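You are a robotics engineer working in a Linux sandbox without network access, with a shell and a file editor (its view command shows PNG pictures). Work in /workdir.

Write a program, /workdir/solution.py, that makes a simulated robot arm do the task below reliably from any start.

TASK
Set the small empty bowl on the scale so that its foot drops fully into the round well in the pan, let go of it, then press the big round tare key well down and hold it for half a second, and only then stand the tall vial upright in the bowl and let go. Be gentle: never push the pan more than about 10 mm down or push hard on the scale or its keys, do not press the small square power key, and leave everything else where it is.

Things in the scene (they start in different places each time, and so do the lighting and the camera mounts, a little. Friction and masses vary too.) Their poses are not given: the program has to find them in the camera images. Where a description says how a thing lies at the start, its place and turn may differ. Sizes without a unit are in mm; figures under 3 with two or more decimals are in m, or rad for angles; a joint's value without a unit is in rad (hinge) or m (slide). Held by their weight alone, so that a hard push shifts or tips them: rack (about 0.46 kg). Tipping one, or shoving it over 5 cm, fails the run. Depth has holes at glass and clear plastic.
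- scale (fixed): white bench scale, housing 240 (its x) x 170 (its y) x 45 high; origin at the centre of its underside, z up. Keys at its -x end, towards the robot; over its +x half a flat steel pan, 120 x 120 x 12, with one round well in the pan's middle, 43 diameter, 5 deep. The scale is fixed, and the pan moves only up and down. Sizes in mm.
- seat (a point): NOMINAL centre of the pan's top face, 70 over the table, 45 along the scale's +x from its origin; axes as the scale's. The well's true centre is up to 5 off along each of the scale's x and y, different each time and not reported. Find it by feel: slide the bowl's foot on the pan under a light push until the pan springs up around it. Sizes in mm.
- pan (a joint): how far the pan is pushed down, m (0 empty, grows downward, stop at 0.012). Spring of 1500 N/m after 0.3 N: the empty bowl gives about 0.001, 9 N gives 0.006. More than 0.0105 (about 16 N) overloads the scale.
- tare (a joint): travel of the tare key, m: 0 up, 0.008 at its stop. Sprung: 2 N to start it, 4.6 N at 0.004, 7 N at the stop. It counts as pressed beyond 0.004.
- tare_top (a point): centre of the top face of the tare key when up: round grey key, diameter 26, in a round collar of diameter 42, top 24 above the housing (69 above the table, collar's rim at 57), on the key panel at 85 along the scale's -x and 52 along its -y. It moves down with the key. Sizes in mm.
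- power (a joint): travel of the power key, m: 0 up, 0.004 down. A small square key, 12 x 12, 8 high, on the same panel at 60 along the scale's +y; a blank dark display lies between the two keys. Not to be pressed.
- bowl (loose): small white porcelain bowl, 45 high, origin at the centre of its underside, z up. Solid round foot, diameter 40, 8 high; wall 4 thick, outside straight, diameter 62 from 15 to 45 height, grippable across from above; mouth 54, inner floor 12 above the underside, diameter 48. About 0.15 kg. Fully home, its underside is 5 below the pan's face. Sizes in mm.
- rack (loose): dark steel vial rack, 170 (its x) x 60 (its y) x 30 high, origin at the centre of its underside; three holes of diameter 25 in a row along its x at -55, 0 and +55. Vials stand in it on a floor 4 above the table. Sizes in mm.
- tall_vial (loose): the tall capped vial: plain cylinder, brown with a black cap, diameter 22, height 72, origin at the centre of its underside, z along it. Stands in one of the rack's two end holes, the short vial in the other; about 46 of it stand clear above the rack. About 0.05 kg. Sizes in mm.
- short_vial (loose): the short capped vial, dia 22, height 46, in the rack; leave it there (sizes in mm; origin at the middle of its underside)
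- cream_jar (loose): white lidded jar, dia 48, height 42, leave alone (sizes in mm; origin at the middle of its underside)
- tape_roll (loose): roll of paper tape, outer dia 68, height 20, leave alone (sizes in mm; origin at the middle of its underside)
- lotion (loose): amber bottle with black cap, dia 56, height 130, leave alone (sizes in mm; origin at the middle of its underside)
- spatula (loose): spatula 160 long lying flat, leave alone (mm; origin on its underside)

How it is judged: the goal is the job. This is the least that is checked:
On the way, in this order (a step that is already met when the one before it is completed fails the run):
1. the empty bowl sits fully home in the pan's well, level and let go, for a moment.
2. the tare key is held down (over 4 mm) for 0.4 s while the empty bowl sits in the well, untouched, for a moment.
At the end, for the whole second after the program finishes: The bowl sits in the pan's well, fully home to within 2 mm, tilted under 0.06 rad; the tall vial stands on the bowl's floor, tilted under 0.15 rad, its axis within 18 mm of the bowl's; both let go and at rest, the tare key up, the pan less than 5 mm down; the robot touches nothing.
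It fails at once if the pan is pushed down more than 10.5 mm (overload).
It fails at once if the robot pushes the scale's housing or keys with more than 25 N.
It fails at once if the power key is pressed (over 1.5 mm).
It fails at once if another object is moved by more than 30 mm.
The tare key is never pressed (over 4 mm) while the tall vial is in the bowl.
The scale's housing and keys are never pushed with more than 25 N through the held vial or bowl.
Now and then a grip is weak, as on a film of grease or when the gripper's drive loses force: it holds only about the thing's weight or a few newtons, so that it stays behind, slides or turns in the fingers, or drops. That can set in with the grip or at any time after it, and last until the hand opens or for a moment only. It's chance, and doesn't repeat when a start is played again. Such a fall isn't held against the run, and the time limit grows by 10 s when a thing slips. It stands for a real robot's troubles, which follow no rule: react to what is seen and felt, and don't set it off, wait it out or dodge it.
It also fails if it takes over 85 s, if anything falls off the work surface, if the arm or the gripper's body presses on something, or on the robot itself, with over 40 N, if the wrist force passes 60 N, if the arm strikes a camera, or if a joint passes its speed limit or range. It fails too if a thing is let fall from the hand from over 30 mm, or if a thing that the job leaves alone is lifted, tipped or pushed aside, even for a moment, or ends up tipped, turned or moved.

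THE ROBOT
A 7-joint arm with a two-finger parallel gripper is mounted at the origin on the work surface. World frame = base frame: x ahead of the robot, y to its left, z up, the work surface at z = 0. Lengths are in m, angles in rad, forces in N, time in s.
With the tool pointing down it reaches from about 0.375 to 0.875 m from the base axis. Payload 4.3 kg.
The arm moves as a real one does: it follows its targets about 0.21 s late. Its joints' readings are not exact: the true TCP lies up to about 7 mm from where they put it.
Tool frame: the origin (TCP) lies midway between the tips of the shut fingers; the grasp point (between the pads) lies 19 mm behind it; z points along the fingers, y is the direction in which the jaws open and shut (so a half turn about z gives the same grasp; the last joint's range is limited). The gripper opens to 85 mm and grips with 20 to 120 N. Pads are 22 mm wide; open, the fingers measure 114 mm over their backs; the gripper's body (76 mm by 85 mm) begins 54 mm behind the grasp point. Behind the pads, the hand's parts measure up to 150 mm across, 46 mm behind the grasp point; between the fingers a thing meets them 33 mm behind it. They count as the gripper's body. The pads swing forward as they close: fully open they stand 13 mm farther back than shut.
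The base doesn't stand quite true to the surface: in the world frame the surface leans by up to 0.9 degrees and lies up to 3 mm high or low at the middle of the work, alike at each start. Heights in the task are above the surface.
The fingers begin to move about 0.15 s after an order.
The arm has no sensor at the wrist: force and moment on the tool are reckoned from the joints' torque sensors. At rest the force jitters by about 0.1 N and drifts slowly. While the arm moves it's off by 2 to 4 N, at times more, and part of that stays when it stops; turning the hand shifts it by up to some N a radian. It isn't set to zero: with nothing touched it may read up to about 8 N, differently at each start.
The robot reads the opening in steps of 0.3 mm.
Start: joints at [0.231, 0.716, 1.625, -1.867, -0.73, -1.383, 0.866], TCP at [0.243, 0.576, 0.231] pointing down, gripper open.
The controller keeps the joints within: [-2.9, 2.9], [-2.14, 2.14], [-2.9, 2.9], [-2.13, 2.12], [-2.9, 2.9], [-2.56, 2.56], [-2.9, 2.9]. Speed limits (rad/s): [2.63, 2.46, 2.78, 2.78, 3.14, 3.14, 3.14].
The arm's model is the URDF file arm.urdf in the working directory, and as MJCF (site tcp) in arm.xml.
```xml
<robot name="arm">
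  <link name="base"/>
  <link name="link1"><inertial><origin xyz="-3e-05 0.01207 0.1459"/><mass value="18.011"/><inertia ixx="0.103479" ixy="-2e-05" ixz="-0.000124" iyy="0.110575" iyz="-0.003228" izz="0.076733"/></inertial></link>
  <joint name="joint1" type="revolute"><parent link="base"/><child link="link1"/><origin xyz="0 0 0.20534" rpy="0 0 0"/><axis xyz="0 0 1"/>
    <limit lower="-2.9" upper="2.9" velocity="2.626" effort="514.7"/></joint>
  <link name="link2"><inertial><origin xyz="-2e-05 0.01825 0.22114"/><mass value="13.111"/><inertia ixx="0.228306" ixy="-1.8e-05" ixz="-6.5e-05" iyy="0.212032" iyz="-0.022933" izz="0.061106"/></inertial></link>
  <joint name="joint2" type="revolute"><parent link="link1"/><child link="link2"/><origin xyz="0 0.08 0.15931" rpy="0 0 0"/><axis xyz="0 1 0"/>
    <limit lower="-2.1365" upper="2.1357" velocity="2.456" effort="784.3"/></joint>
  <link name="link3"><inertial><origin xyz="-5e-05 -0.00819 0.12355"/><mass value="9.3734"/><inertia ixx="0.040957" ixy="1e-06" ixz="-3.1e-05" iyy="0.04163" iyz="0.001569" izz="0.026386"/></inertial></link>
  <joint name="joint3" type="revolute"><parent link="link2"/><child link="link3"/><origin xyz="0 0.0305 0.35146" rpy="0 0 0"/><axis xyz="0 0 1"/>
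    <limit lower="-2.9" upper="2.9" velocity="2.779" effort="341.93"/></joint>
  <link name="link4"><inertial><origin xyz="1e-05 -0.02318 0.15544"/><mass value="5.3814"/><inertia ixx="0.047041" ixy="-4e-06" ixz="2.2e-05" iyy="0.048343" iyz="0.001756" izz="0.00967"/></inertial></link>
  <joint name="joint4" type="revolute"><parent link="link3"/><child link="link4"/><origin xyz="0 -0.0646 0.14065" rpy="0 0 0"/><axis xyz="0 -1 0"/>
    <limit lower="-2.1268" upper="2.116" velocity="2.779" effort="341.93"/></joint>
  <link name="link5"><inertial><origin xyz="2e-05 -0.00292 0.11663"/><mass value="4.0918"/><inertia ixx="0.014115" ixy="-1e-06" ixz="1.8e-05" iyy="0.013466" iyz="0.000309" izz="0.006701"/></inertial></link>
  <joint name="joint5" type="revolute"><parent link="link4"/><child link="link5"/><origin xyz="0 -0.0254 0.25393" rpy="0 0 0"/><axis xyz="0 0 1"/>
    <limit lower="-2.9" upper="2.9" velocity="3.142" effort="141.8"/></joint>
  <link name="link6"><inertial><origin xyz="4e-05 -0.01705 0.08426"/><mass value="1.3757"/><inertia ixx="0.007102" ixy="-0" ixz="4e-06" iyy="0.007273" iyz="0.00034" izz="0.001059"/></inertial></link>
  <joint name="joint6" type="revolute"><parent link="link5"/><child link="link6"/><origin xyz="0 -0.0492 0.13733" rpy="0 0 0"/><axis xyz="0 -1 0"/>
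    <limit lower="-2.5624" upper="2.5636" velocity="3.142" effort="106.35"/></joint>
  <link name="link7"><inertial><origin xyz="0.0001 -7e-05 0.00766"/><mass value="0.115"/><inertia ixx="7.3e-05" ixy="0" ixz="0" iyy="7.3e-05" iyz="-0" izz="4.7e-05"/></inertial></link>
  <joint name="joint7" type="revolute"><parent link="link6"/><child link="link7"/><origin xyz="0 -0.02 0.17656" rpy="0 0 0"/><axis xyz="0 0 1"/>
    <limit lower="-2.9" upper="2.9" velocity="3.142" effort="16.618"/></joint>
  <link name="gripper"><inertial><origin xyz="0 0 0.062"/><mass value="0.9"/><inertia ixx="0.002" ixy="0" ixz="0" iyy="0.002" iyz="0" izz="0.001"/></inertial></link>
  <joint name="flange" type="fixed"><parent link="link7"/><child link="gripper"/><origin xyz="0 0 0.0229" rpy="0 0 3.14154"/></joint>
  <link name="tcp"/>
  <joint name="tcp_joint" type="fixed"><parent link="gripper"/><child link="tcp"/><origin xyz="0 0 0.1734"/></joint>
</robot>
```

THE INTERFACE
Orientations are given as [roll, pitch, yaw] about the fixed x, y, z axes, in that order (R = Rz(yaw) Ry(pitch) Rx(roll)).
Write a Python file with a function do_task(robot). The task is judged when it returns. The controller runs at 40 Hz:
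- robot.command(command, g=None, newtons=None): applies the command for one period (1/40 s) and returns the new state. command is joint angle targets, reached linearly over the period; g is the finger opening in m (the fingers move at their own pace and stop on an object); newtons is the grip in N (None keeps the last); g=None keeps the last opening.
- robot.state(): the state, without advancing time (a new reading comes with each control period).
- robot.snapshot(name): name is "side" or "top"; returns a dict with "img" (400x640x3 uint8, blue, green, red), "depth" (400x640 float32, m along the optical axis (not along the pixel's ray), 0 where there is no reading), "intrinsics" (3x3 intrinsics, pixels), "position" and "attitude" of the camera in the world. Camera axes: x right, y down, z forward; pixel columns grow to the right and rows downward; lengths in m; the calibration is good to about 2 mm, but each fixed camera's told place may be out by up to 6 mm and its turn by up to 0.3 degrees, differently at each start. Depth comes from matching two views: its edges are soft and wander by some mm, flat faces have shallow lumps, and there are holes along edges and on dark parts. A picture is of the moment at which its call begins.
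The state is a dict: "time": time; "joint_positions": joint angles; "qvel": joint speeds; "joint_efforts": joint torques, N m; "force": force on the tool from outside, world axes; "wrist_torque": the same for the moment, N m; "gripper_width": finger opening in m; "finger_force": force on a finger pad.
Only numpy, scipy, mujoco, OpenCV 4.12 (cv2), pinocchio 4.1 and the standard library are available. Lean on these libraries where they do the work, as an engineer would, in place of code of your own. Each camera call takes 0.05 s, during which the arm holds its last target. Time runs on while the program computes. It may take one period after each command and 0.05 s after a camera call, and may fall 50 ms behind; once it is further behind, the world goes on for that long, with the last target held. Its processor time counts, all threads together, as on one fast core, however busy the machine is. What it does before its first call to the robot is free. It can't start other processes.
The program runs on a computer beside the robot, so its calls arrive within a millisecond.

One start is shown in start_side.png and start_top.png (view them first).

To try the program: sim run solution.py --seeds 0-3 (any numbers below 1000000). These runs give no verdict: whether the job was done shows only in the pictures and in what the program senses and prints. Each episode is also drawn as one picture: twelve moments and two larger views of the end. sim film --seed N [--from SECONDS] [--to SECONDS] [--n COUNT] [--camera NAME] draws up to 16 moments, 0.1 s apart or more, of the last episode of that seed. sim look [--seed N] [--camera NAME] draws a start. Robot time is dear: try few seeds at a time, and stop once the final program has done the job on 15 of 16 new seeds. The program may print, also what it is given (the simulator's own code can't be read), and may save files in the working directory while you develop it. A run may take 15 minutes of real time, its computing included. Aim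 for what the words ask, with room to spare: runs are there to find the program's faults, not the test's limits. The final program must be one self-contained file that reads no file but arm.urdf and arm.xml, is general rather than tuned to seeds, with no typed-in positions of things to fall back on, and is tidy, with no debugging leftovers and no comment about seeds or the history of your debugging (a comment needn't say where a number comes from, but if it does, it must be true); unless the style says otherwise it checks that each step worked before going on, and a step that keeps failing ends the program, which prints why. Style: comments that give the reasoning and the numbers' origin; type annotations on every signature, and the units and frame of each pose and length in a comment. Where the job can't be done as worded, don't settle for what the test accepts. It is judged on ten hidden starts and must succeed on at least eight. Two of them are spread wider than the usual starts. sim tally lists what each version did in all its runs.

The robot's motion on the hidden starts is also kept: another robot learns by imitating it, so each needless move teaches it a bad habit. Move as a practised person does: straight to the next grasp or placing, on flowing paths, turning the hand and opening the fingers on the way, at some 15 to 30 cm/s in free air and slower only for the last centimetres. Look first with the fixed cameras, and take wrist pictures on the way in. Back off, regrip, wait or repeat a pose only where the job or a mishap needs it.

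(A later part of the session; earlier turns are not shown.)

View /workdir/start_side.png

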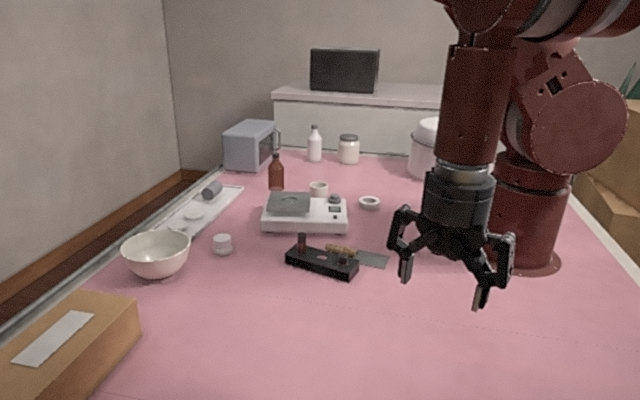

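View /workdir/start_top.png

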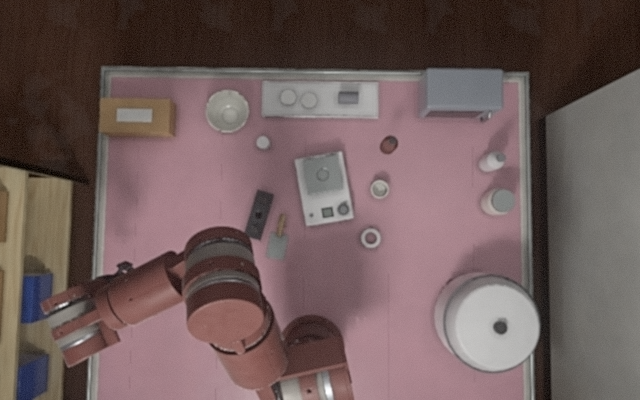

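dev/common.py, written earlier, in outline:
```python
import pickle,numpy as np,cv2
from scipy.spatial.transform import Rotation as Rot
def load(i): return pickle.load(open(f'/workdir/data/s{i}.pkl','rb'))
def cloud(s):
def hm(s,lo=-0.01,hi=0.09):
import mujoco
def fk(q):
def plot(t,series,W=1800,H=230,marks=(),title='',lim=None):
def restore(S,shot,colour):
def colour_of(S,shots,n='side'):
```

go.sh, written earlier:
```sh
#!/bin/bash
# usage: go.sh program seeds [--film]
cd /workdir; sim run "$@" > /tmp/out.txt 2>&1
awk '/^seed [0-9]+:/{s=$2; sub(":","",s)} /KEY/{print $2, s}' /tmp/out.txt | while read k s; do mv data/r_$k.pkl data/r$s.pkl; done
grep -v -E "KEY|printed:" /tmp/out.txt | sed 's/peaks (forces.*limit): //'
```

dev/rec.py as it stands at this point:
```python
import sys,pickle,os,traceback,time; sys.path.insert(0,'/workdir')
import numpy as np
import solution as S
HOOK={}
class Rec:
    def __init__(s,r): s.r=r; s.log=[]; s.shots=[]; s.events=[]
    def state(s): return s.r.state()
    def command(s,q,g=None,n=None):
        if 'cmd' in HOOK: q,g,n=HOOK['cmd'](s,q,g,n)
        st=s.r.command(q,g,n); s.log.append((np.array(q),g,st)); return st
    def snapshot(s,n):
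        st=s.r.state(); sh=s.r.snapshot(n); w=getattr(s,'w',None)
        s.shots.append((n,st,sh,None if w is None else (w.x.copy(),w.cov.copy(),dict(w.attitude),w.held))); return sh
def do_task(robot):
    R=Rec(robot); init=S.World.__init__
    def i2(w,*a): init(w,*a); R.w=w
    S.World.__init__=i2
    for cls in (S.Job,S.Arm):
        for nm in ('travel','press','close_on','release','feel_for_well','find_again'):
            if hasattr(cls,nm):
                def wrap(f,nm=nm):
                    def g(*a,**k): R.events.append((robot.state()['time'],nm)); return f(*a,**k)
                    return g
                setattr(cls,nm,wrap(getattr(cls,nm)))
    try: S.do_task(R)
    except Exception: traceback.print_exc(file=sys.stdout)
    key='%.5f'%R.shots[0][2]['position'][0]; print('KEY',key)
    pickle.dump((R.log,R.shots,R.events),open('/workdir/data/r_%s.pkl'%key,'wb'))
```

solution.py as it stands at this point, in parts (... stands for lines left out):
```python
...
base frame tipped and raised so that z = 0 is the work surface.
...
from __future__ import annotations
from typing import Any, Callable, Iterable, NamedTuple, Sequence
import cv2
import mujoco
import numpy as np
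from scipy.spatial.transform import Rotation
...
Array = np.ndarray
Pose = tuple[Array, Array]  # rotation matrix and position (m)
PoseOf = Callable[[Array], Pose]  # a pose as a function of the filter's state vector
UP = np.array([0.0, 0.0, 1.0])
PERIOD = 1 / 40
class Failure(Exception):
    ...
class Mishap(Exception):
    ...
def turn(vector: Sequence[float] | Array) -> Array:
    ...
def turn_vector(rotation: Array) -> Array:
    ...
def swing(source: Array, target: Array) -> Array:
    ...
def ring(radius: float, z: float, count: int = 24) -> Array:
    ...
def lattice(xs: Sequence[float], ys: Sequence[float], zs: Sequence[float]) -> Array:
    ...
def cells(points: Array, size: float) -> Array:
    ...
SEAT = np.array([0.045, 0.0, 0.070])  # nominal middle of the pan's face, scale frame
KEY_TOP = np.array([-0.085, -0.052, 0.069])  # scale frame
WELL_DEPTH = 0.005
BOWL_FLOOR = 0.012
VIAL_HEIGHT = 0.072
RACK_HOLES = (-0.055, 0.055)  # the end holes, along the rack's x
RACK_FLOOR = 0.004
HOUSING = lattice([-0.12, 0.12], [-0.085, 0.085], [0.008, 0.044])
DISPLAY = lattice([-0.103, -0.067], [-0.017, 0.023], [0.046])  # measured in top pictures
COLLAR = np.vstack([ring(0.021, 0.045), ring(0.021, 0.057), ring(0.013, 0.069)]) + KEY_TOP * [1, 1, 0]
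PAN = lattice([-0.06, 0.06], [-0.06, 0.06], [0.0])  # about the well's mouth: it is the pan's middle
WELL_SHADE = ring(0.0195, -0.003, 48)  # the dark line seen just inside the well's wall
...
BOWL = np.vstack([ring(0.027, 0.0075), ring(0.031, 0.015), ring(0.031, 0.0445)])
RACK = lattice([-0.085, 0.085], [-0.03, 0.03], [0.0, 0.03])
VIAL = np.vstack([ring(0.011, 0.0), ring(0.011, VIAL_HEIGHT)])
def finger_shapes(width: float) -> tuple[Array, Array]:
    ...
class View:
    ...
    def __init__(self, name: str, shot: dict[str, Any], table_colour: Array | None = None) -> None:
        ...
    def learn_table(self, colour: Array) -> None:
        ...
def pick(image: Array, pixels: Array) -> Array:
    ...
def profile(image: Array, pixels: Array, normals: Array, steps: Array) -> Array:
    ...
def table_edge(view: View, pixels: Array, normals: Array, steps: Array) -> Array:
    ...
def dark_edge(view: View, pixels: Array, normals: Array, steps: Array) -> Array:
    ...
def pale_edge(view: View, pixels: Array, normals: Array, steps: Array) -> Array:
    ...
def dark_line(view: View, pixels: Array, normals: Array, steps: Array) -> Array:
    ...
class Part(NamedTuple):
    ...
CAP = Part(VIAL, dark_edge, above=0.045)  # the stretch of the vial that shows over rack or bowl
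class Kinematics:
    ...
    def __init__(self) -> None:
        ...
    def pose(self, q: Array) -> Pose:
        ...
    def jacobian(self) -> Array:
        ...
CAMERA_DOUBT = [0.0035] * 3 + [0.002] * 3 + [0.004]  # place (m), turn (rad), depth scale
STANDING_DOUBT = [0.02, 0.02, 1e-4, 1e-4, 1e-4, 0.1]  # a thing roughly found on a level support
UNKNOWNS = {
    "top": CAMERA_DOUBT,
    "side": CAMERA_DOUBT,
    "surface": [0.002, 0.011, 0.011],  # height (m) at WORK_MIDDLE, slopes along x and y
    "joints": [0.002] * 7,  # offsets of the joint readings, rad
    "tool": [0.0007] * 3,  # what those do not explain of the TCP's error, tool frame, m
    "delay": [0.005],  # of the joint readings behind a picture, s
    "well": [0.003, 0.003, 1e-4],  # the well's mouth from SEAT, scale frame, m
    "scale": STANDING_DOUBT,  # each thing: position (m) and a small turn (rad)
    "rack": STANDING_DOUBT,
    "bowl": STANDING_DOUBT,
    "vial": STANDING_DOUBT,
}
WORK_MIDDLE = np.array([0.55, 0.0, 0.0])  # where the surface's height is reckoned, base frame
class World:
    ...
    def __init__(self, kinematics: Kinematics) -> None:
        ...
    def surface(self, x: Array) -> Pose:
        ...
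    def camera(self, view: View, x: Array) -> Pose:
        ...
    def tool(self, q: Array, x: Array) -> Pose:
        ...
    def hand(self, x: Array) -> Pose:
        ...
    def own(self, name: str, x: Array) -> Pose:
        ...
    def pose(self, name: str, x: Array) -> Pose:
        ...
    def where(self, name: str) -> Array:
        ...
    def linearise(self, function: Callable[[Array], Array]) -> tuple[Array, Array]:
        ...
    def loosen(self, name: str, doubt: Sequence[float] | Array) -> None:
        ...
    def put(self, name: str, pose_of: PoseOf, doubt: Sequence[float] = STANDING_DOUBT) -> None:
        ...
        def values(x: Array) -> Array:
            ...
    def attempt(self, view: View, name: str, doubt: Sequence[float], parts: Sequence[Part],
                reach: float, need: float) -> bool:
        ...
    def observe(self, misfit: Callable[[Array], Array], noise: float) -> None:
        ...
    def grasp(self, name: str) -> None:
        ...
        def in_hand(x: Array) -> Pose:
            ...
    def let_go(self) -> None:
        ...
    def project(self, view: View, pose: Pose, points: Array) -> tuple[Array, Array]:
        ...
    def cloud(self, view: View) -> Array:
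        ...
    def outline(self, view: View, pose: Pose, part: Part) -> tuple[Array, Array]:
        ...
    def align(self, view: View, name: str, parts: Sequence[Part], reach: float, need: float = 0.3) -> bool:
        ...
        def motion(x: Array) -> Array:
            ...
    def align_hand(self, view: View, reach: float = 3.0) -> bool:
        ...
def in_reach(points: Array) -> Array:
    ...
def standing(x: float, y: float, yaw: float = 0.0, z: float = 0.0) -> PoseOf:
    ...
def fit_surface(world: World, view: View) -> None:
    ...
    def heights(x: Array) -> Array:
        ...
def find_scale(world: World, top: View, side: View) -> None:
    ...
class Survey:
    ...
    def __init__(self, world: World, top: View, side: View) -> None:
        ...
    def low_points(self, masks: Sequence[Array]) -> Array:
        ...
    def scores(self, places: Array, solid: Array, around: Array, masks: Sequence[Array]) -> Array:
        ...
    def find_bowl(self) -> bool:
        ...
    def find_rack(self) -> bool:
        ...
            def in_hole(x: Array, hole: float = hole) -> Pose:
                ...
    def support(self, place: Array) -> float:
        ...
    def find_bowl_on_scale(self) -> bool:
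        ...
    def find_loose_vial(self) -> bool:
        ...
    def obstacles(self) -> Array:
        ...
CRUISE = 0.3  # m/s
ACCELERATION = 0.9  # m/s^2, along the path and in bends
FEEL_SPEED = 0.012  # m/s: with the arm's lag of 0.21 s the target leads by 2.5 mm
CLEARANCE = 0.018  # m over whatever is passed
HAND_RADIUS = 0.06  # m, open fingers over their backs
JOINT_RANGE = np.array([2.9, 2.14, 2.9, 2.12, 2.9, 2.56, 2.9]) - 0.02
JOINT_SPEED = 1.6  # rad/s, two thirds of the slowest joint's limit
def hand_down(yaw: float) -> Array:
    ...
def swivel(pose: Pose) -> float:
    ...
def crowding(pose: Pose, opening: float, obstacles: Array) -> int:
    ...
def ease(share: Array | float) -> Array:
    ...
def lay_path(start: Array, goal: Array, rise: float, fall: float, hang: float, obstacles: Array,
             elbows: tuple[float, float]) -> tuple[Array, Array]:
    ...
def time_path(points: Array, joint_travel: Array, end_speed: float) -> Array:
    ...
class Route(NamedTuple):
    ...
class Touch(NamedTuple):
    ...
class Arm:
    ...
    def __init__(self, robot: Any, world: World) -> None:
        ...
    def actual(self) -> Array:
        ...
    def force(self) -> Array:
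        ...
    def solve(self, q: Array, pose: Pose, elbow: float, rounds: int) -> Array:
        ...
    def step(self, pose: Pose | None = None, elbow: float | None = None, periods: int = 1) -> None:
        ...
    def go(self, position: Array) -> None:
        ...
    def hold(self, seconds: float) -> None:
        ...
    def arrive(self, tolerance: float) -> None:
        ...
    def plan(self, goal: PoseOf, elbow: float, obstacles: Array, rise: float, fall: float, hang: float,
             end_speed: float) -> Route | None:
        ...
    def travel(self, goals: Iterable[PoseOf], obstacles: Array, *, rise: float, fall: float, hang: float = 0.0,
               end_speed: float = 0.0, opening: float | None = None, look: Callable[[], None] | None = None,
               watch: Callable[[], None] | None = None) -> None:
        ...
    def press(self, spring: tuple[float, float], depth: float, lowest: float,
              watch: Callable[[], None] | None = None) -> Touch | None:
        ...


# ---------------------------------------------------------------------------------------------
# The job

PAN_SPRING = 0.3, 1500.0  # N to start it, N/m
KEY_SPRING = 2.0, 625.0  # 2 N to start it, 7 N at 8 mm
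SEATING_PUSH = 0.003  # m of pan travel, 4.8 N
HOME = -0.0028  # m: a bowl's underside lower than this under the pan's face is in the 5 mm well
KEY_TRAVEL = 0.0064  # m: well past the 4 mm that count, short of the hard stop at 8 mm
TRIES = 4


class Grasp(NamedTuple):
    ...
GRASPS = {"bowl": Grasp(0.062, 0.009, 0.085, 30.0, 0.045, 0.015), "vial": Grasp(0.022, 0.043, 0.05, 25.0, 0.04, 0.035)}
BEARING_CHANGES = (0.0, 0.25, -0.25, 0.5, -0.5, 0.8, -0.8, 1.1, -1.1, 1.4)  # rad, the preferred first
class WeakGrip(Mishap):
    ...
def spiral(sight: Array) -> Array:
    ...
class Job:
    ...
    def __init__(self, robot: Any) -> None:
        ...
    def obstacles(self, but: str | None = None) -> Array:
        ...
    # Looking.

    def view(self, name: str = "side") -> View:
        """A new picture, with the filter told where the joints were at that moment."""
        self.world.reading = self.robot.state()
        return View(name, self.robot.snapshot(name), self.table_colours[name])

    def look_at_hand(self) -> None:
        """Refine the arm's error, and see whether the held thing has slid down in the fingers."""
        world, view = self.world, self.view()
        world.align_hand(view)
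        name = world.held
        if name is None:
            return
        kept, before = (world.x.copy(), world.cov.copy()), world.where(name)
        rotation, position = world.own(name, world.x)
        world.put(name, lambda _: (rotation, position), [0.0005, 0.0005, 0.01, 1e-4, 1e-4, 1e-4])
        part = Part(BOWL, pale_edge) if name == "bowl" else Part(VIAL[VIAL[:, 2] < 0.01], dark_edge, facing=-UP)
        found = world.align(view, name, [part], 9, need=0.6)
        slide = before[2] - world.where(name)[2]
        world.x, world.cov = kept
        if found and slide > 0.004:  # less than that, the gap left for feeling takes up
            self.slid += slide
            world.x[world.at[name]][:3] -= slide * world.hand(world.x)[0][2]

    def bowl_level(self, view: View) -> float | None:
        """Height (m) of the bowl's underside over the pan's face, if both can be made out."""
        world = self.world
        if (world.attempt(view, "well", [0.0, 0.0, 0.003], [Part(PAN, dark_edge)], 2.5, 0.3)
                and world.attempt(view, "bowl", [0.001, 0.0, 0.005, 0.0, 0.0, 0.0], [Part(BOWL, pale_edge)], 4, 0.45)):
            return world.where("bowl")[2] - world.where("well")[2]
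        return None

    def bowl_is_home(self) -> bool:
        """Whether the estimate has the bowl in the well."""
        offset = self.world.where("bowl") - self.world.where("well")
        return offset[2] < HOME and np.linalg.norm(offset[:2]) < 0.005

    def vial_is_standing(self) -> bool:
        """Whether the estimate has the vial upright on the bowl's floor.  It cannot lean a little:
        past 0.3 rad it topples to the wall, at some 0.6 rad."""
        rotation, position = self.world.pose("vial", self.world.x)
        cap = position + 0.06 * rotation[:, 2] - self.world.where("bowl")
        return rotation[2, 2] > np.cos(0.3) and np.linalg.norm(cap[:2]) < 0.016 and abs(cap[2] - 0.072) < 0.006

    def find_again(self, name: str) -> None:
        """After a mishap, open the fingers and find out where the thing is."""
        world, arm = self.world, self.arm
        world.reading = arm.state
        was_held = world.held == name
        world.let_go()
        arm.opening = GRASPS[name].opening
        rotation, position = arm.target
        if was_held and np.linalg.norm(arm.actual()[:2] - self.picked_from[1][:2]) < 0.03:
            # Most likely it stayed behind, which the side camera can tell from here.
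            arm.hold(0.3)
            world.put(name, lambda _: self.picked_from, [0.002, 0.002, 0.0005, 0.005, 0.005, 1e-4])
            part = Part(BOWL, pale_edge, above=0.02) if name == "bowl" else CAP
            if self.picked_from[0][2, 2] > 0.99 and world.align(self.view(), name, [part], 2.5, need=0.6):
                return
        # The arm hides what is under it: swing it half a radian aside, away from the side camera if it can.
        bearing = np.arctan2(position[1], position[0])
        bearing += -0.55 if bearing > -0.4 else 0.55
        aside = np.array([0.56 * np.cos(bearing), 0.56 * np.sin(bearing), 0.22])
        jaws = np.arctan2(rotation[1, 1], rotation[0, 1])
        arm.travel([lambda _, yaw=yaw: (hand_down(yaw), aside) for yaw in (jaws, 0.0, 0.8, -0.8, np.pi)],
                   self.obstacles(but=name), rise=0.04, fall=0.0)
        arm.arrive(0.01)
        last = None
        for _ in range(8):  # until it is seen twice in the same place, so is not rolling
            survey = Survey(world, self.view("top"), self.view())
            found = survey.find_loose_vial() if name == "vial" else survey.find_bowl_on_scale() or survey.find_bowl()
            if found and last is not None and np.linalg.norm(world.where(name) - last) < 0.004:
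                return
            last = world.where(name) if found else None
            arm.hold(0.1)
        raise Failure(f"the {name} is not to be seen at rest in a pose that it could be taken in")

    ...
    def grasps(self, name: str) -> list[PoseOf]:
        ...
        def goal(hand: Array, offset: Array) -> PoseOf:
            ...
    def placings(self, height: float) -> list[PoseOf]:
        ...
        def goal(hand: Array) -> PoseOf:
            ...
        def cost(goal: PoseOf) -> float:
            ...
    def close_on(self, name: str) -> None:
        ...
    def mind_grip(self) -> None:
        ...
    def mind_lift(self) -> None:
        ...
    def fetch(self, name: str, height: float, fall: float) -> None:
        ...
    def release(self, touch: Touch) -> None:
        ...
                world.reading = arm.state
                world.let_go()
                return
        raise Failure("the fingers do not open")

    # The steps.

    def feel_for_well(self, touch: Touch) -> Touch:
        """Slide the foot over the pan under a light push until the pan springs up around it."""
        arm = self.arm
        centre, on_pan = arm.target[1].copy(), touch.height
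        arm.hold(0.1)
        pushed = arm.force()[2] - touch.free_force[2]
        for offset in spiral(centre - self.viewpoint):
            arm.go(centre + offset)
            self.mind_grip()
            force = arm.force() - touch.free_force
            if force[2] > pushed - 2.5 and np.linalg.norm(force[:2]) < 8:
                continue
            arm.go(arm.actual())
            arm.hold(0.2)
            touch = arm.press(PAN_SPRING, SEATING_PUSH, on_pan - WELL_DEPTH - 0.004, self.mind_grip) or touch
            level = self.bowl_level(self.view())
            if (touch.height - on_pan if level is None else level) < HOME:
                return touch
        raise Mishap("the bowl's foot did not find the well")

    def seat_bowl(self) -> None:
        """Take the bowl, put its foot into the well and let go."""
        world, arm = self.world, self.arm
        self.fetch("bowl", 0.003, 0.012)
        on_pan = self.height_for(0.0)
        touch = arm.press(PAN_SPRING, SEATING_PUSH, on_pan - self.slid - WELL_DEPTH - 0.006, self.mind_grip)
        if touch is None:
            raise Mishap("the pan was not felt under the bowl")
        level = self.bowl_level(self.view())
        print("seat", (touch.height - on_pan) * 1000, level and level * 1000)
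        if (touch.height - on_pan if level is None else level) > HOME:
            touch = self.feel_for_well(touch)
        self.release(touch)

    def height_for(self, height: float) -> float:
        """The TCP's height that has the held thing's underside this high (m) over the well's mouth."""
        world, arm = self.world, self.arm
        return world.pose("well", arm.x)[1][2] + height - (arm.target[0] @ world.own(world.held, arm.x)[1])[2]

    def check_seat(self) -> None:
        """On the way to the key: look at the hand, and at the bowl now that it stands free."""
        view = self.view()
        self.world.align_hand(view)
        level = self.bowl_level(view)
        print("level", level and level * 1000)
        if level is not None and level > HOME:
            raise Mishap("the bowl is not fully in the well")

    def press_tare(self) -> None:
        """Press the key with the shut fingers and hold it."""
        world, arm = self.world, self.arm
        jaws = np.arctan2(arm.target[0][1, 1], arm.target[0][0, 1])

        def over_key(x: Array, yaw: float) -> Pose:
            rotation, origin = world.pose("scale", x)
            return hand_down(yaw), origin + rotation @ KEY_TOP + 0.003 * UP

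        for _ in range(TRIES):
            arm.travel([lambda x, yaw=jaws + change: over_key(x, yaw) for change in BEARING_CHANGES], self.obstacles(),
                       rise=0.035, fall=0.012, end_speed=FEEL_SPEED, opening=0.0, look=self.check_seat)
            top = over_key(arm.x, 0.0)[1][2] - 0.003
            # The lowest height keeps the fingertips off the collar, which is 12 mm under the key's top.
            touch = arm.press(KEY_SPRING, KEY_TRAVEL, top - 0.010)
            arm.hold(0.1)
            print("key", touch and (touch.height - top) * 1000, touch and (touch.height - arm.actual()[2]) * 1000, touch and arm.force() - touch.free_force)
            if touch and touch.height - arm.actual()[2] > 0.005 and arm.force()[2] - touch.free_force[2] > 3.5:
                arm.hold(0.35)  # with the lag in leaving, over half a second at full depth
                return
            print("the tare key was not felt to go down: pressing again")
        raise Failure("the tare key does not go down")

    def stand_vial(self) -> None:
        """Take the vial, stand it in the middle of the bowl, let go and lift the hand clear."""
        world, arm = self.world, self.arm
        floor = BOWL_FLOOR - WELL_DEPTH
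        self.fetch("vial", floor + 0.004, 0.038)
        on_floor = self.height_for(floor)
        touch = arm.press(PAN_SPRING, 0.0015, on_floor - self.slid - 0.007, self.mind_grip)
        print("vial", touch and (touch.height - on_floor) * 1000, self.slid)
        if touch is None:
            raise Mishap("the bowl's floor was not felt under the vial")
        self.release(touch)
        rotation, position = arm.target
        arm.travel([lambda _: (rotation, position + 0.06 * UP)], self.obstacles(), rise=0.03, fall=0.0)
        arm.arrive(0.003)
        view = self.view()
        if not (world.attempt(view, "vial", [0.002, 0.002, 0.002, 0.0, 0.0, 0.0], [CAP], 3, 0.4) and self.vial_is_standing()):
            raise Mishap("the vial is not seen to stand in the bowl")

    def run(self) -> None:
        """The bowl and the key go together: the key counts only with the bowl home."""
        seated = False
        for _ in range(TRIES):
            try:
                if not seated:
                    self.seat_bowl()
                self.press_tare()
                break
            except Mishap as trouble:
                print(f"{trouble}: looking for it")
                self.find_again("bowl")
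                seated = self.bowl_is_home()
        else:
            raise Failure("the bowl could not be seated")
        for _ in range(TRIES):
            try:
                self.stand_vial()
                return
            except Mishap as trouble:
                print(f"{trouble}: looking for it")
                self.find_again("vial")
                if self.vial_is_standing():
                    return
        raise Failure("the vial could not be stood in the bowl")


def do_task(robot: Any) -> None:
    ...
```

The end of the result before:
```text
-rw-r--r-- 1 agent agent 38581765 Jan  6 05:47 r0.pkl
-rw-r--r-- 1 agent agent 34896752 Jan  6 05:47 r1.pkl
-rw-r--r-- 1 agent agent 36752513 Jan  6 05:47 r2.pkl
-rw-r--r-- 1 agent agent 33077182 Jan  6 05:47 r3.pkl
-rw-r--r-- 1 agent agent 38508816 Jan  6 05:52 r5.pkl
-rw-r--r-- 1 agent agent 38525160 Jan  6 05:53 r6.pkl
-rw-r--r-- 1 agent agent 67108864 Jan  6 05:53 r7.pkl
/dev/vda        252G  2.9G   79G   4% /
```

```bash
cd /workdir; rm data/r7.pkl; cat > dev/c4.py <<'E'
import sys; sys.path.insert(0,'/workdir')
from common import *
import solution as S
rows=[]
for i in sys.argv[1:]:
    log,shots,ev=pickle.load(open(f'data/r{i}.pkl','rb')); col=colour_of(S,shots)
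    side=[s for s in shots[2:] if s[0]=='side']; held=[s for s in side if s[3][3]=='vial'][-4:-1]; row=[]
    for s in held+[side[-1]]:
        w,v=restore(S,s,col); r,p=w.pose('vial',w.x); c=p+r[:,2]*.03
        row.append(crop(w,v,c,220,140)[0]); z=w.project(v,(r,c),np.zeros((1,3)))[1][0]
        im=cv2.applyColorMap(np.clip((v.depth-z+.011)/.12*255+128,0,255).astype(np.uint8),cv2.COLORMAP_TURBO); im[v.depth==0]=0; v.image=im.astype(np.float32); im,m=crop(w,v,c,220,140)
        for q in m(w.project(v,(r,p),w.outline(v,(r,p),S.Part(S.VIAL,None))[0])[0])[::2]: cv2.circle(im,tuple(q),0,(255,255,255),-1)
        row.append(im)
    rows.append(np.hstack(row))
cv2.imwrite('pics/d.png',np.vstack(rows))
E
python dev/c4.py 0 1 2 3 5 6
```

View /workdir/pics/d.png

```text
Traceback (most recent call last):
  File "/workdir/dev/c4.py", line 15, in <module>
    cv2.imwrite('pics/d.png',np.vstack(rows))
                             ~~~~~~~~~^^^^^^
ValueError: all the input array dimensions except for the concatenation axis must match exactly, but along dimension 1, the array at index 0 has size 1760 and the array at index 3 has size 1320
```

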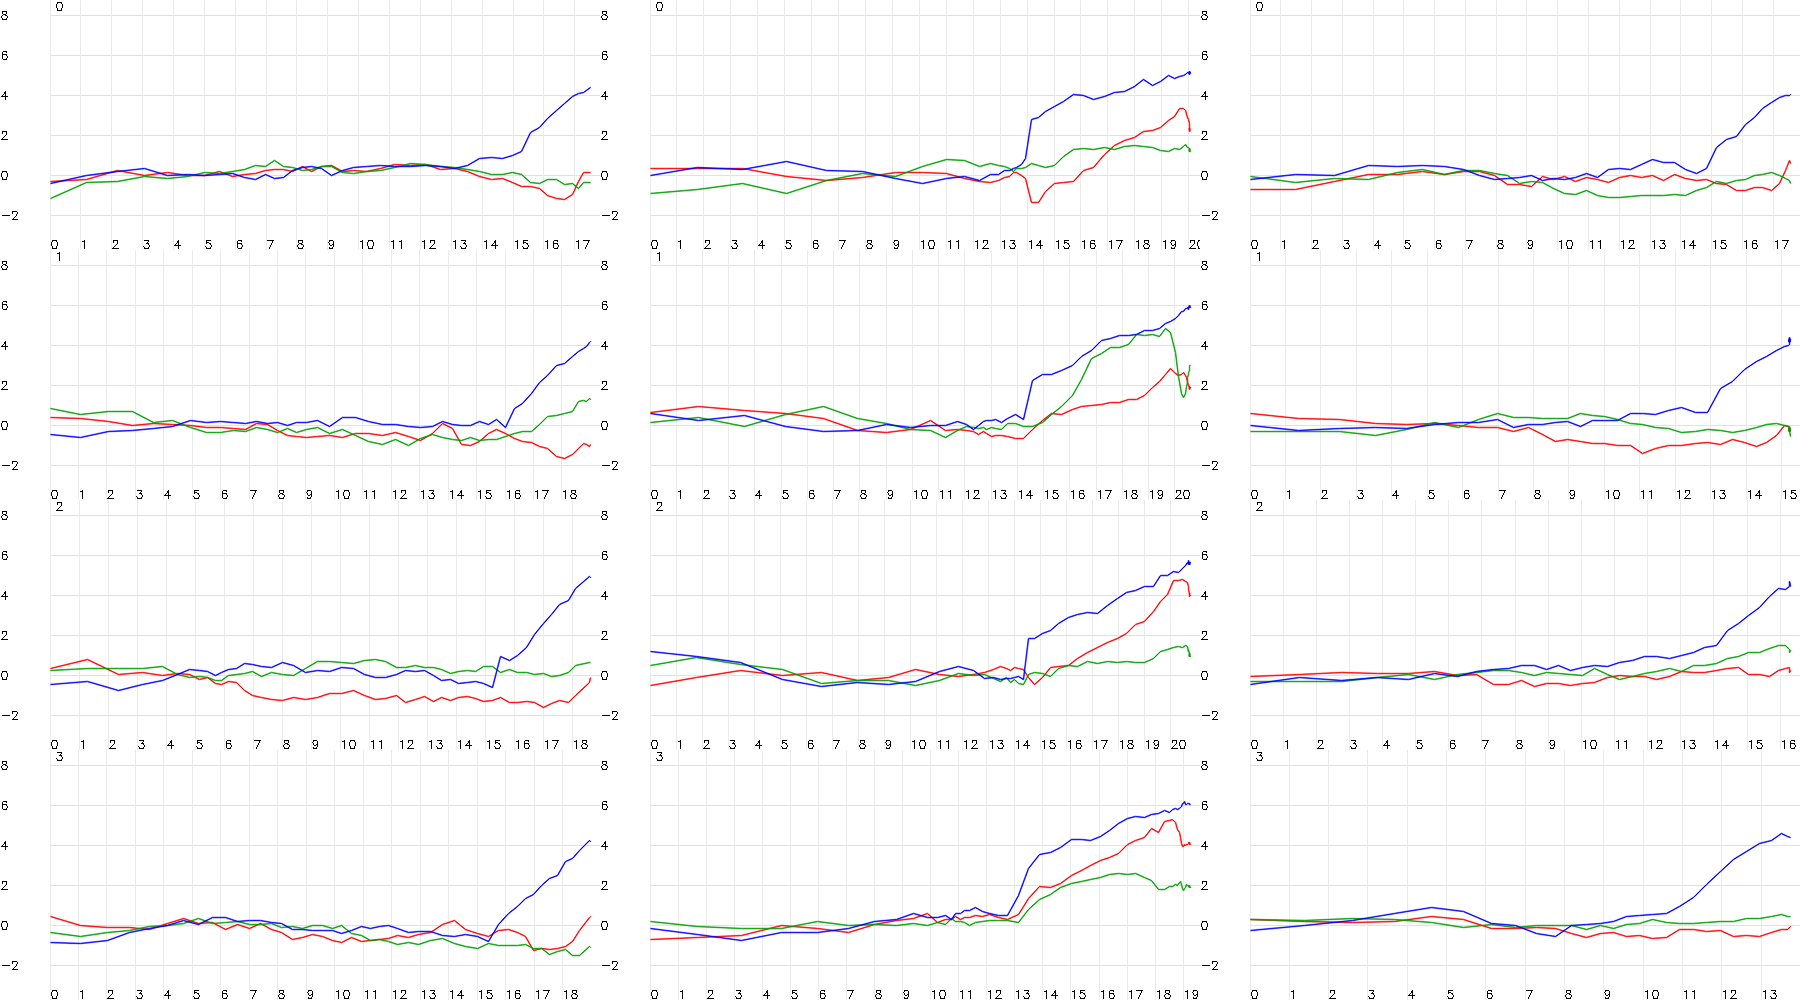

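```bash
cd /workdir; rm pics/d.png; sed -i 's/rows.append(np.hstack(row))/rows.append(np.hstack([row[0]*0]*(8-len(row))+row))/' dev/c4.py; python dev/c4.py 0 1 2 3 5 6
```

View /workdir/pics/d.png

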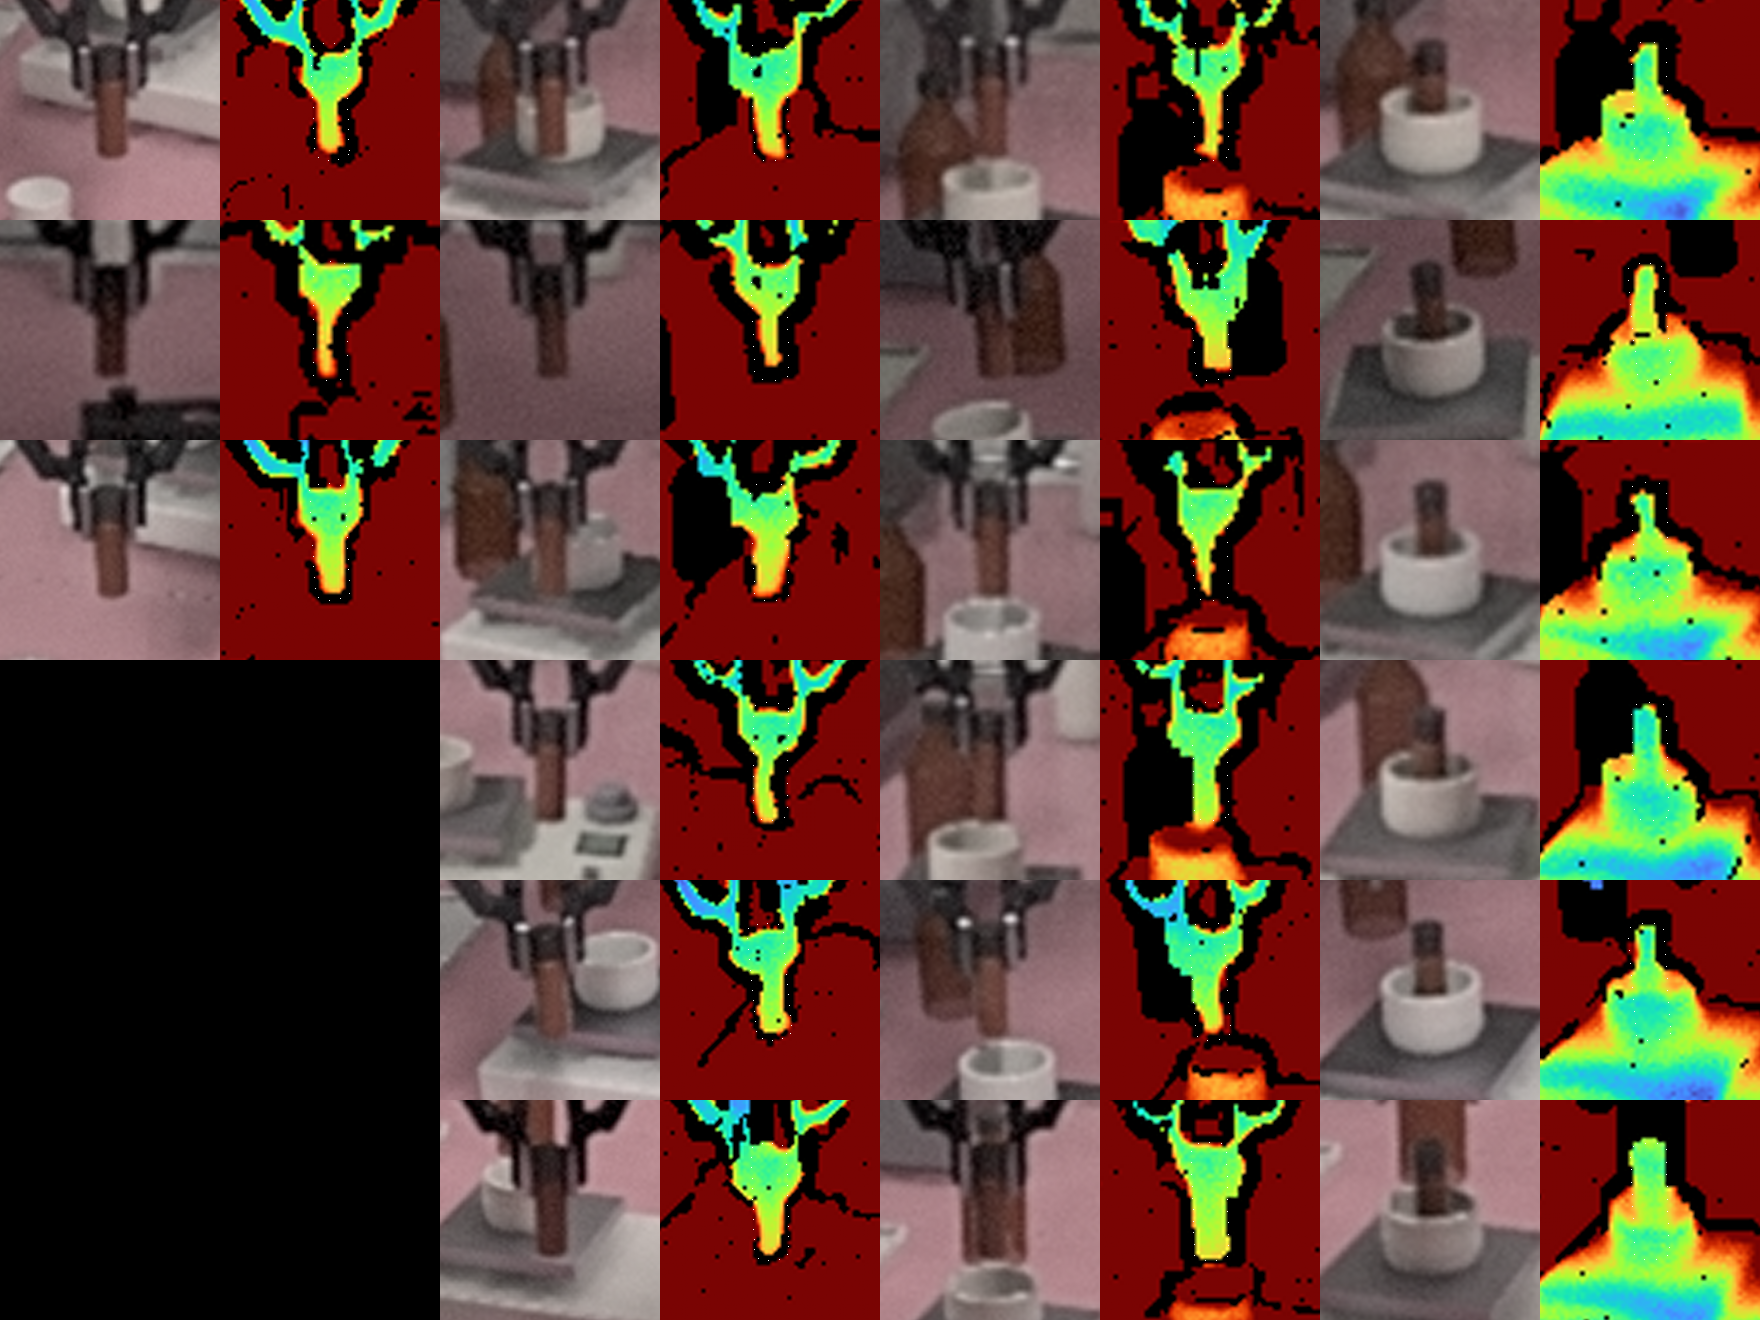

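```bash
cd /workdir; python - <<'E'
s=open('solution.py').read()
a=s.index("    def look_at_hand("); b=s.index("    def bowl_is_home(")
s=s[:a]+'''    def vial_depths(self, view: View, stations: Array) -> Array:
        """At stations along the vial's axis (m), how far the nearest dark point across its width
        lies behind where its wall should be (m).  Depth shows the vial against any background."""
        world = self.world
        pixels, depths = world.project(view, world.pose("vial", world.x), np.outer(stations, UP))
        pixels = pixels[:, None] + lattice([-2, -1, 0, 1, 2], [0], [0])[:, :2]
        seen = pick(view.depth, pixels) * (1 + world.x[world.at[view.name]][6])
        dark = (seen > 0) & (pick(view.grey, pixels) < 0.75 * view.level)
        return np.where(dark, seen, np.inf).min(1) - (depths - 0.011)

    def slide_seen(self, view: View) -> float:
        """How far (m) the held thing hangs lower than the estimate has it."""
        world = self.world
        if world.held == "vial":
            # Seen from above, the near edge of its underside lies some 5 mm past the axis's end.
            stations = np.arange(0.02, -0.036, -0.002)
            there = np.logical_and.accumulate(abs(self.vial_depths(view, stations)) < 0.03)
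            return -stations[there][-1] - 0.005 if there.any() else 0.0
        kept, before = (world.x.copy(), world.cov.copy()), world.where("bowl")[2]
        world.attempt(view, "bowl", [0.001, 0.0, 0.01, 0.0, 0.0, 0.0], [Part(BOWL, pale_edge)], 9, 0.6)
        slide = before - world.where("bowl")[2]
        world.x, world.cov = kept
        return slide

    def look_at_hand(self) -> None:
        """Refine the arm's error, and see whether the held thing has slid down in the fingers."""
        world, view = self.world, self.view()
        world.align_hand(view)
        if world.held is None:
            return
        rotation, origin = world.pose(world.held, world.x)
        # Close over the pan, the bowl or the pan would be taken for the thing's lower end.
        if world.held == "vial" and np.linalg.norm(origin - world.where("bowl") - 0.02 * UP) < 0.06:
            return
        slide = self.slide_seen(view)
        if slide > 0.004 and rotation[2, 2] > 0.95:  # a shorter slide is taken up by feeling
            print(f"the {world.held} has slid {slide * 1000:.0f} mm in the fingers")
            self.slid += slide
            world.x[world.at[world.held]][:3] -= slide * world.own(world.held, world.x)[0][:, 2]

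    def is_home(self, felt: float) -> bool:
        """Whether the held bowl's foot is down in the well, given the height (m) over the pan's face
        at which it was felt to touch.  Feel and sight are each good to about 1.5 mm, but only
        sight knows of a slip."""
        world, view = self.world, self.view()
        kept, level = (world.x.copy(), world.cov.copy()), felt
        if (world.attempt(view, "well", [0.0, 0.0, 0.003], [Part(PAN, dark_edge)], 2.5, 0.3)
                and world.attempt(view, "bowl", [0.001, 0.0, 0.005, 0.0, 0.0, 0.0], [Part(BOWL, pale_edge)], 4, 0.45)):
            level = 0.35 * felt + 0.65 * (world.where("bowl")[2] - world.where("well")[2])
        world.x, world.cov = kept
        print("seat", felt * 1000, (level - 0.35 * felt) / 0.65 * 1000)
        return level < HOME

'''+s[b:]
s=s.replace('''            level = self.bowl_level(self.view())
            if (touch.height - on_pan if level is None else level) < HOME:
''','''            if self.is_home(touch.height - on_pan):
''')
s=s.replace('''        level = self.bowl_level(self.view())
        print("seat", (touch.height - on_pan) * 1000, level and level * 1000)
        if (touch.height - on_pan if level is None else level) > HOME:
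            touch = self.feel_for_well(touch)
        self.release(touch)
''','''        if not self.is_home(touch.height - on_pan):
            touch = self.feel_for_well(touch)
        self.release(touch)
        world.x[world.at["well"]][2] = -PAN_SAG
        world.put("bowl", lambda x: (np.eye(3), world.pose("well", x)[1] - WELL_DEPTH * UP), [0.0007, 0.0007] + [1e-4] * 4)
''')
s=s.replace("SEATING_PUSH = 0.003","PAN_SAG = 0.0008  # m under the bowl's 1.5 N\nSEATING_PUSH = 0.003")
a=s.index("    def check_seat("); b=s.index("    def press_tare(")
s=s[:a]+'''    def check_seat(self) -> None:
        """On the way to the key: look at the hand, and at the bowl now that it stands free."""
        world, view = self.world, self.view()
        world.align_hand(view)
        kept = world.x.copy(), world.cov.copy()
        world.attempt(view, "bowl", [0.002, 0.0, 0.005, 0.0, 0.0, 0.0], [Part(BOWL, pale_edge)], 4, 0.45)
        level = world.where("bowl")[2] - world.where("well")[2]
        world.x, world.cov = kept
        print("level", level * 1000)
        if level > -WELL_DEPTH / 2:
            raise Mishap("the bowl is not fully in the well")

'''+s[b:]
s=s.replace('''                arm.hold(0.35)  #''','''                # The key's known height now tells how high the hand really is.
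                world.reading, travel = arm.state, touch.height - arm.actual()[2]
                world.observe(lambda x: world.hand(x)[1][2:] + travel - KEY_TOP[2], 0.0005)
                arm.hold(0.35)  #''')
s=s.replace('''        rotation, position = arm.target
        arm.travel([lambda _: (rotation, position + 0.06 * UP)], self.obstacles(), rise=0.03, fall=0.0)
        arm.arrive(0.003)
        view = self.view()
        if not (world.attempt(view, "vial", [0.002, 0.002, 0.002, 0.0, 0.0, 0.0], [CAP], 3, 0.4) and self.vial_is_standing()):
            raise Mishap("the vial is not seen to stand in the bowl")
''','''        world.put("vial", standing(*world.where("vial")[:2], z=world.where("well")[2] + floor), [0.002, 0.002] + [1e-4] * 4)
        rotation, position = arm.target
        arm.travel([lambda _: (rotation, position + 0.06 * UP)], self.obstacles(), rise=0.03, fall=0.0)
        arm.arrive(0.003)
        # Toppled against the wall, its cap would be 25 mm or more away.
        behind = self.vial_depths(self.view(), np.linspace(0.05, 0.068, 7))
        print("stand", np.median(behind) * 1000)
        if not abs(np.median(behind)) < 0.016:
            raise Mishap("the vial is not seen to stand in the bowl")
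''')
open('solution.py','w').write(s)
E
cat > dev/rec.py <<'E'
import sys,pickle,os,traceback,time; sys.path.insert(0,'/workdir')
import numpy as np
import solution as S
HOOK={}
class Rec:
    def __init__(s,r): s.r=r; s.f=None; s.n=0; s.events=[]
    def state(s): return s.r.state()
    def put(s,*a): pickle.dump(a,s.f); s.f.flush()
    def command(s,q,g=None,n=None):
        if 'cmd' in HOOK: q,g,n=HOOK['cmd'](s,q,g,n)
        st=s.r.command(q,g,n); s.put('log',(np.array(q),g,st)); return st
    def snapshot(s,n):
        st=s.r.state(); sh=s.r.snapshot(n); w=s.w
        if s.f is None:
            s.key='%.5f'%sh['position'][0]; s.dir='/workdir/data/r_'+s.key; os.makedirs(s.dir,exist_ok=True); s.f=open(s.dir+'/log.pkl','wb'); print('KEY',s.key,flush=True)
        pickle.dump((n,st,sh,(w.x.copy(),w.cov.copy(),dict(w.attitude),w.held)),open(s.dir+'/%03d.shot'%s.n,'wb')); s.n+=1; return sh
def do_task(robot):
    R=Rec(robot); init=S.World.__init__
    def i2(w,*a): init(w,*a); R.w=w
    S.World.__init__=i2
    for cls in (S.Job,S.Arm):
        for nm in ('travel','press','close_on','release','feel_for_well','find_again'):
            if hasattr(cls,nm):
                def wrap(f,nm=nm):
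                    def g(*a,**k):
                        if isinstance(a[0],S.Job): R.job=a[0]
                        R.events.append(nm); R.put('ev',(robot.state()['time'],nm)); return f(*a,**k)
                    return g
                setattr(cls,nm,wrap(getattr(cls,nm)))
    try: S.do_task(R)
    except Exception: traceback.print_exc(file=sys.stdout)
    if 'end' in HOOK: HOOK['end'](R)
E
sed -i 's|do mv data/r_$k.pkl data/r$s.pkl; done|do rm -rf data/r$s; mv data/r_$k data/r$s; done|' dev/go.sh
cat >> dev/common.py <<'E'
def run(i):
    import glob,os
    if not os.path.isdir(f'/workdir/data/r{i}'): return pickle.load(open(f'/workdir/data/r{i}.pkl','rb'))
    f=open(f'/workdir/data/r{i}/log.pkl','rb'); o={'log':[],'ev':[]}
    while True:
        try: k,v=pickle.load(f)
        except Exception: break
        o[k].append(v)
    return o['log'],[pickle.load(open(p,'rb')) for p in sorted(glob.glob(f'/workdir/data/r{i}/*.shot'))],o['ev']
E
sed -i "s|pickle.load(open(f'data/r{i}.pkl','rb'))|run(i)|" dev/show.py dev/c?.py
cat > dev/drop.py <<'E'
# development only: opens the fingers in mid-carry, records the views from aside, and stops there
import sys; sys.path.insert(0,'/workdir/dev')
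import rec, numpy as np
from rec import S
ST={}
def cmd(R,q,g,n):
    w=R.w
    if w.held=='vial' and 'done' not in ST:
        D=[.3,.2,.13,.08,.045,.01][int(float(R.key)*1e5)%6]
        p=R.job.arm.actual()
        if np.linalg.norm((p-w.where('well'))[:2])<D and p[2]>.12: ST['done']=R.state()['time']; print('drop at',D)
    if 'done' in ST and w.held:
        g=0.04 if R.state()['time']<ST['done']+.3 else g
    return q,g,n
rec.HOOK['cmd']=cmd
def stop(self,*a): raise S.Failure('recorded')
old=S.Survey.find_loose_vial; cnt=[0]
def f(self,*a):
    cnt[0]+=1
    if cnt[0]>3: stop(self)
    return False
S.Survey.find_loose_vial=f
do_task=rec.do_task
E
dev/go.sh dev/drop.py --seeds 7-12 | grep -v drawn
```

```text
seed 7: ran (18.51 s, 0.18 s of it while the program computed)
  {'wrist_N': 22.07, 'joint_speed': 0.56}
    seat -4.20172559344488 -4.646065828958212
    level -3.578133536140185
    level -3.7427891633550896
    key 2.8409828158318247 6.305136186892934 [2.04423722 0.1904338  5.81560848]
    drop at 0.3
    the vial slipped out of the fingers: looking for it
    Stopped: recorded
seed 8: ran (19.14 s, 0.17 s of it while the program computed)
  {'wrist_N': 20.2, 'joint_speed': 0.38}
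    seat -3.065252431449034 -4.7823540164486635
    level -4.298769373781819
    level -4.37819503460439
    key 2.0977890602711105 6.2774233463753495 [4.36388155 2.24822242 6.43669078]
    drop at 0.2
    the vial slipped out of the fingers: looking for it
    Stopped: recorded
seed 9: ran (20.64 s, 0.17 s of it while the program computed)
  {'wrist_N': 23.72, 'joint_speed': 0.39}
    seat -4.08919121409329 -5.358362516196868
    level -4.85958422715424
    level -4.794875506032733
    key 0.5278002895901801 6.31297714948717 [4.62564941 2.19625322 5.32304378]
    drop at 0.2
    the vial slipped out of the fingers: looking for it
    Stopped: recorded
seed 10: ran (20.41 s, 0.16 s of it while the program computed)
  {'wrist_N': 40.26, 'joint_speed': 0.55}
    seat -4.086711691434125 -5.229817989833532
    level -4.323698835879242
    level -4.2792557710525365
    key 1.798751156519243 6.26520431083559 [4.87862815 1.47540965 4.44032759]
    the grip on the vial is weak: taking it again
    drop at 0.045
    vial 30.2288296507609 0.0
    stand 374.11646906097883
    the vial is not seen to stand in the bowl: looking for it
    Stopped: recorded
seed 11: ran (18.71 s, 0.16 s of it while the program computed)
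  {'wrist_N': 24.68, 'joint_speed': 0.59}
    seat -4.885633855228735 -6.176096092693629
    level -4.771827765920181
    level -4.836625559554525
    key -0.44201485193760826 6.346005828676844 [3.98557897 3.49704912 6.82136229]
    drop at 0.3
    the vial slipped out of the fingers: looking for it
    Stopped: recorded
seed 12: ran (21.27 s, 0.12 s of it while the program computed)
  {'wrist_N': 21.55, 'joint_speed': 0.6}
    seat 2.3028193055018575 2.3028193055018575
    seat -5.314276519569034 -5.314276519569033
    level -5.520921085172992
    level -5.843096810355733
    key -2.3281808755544753 6.263081760152361 [0.78889834 2.09888259 6.4140476 ]
    drop at 0.08
    the vial slipped out of the fingers: looking for it
    Stopped: recorded
6 run
```

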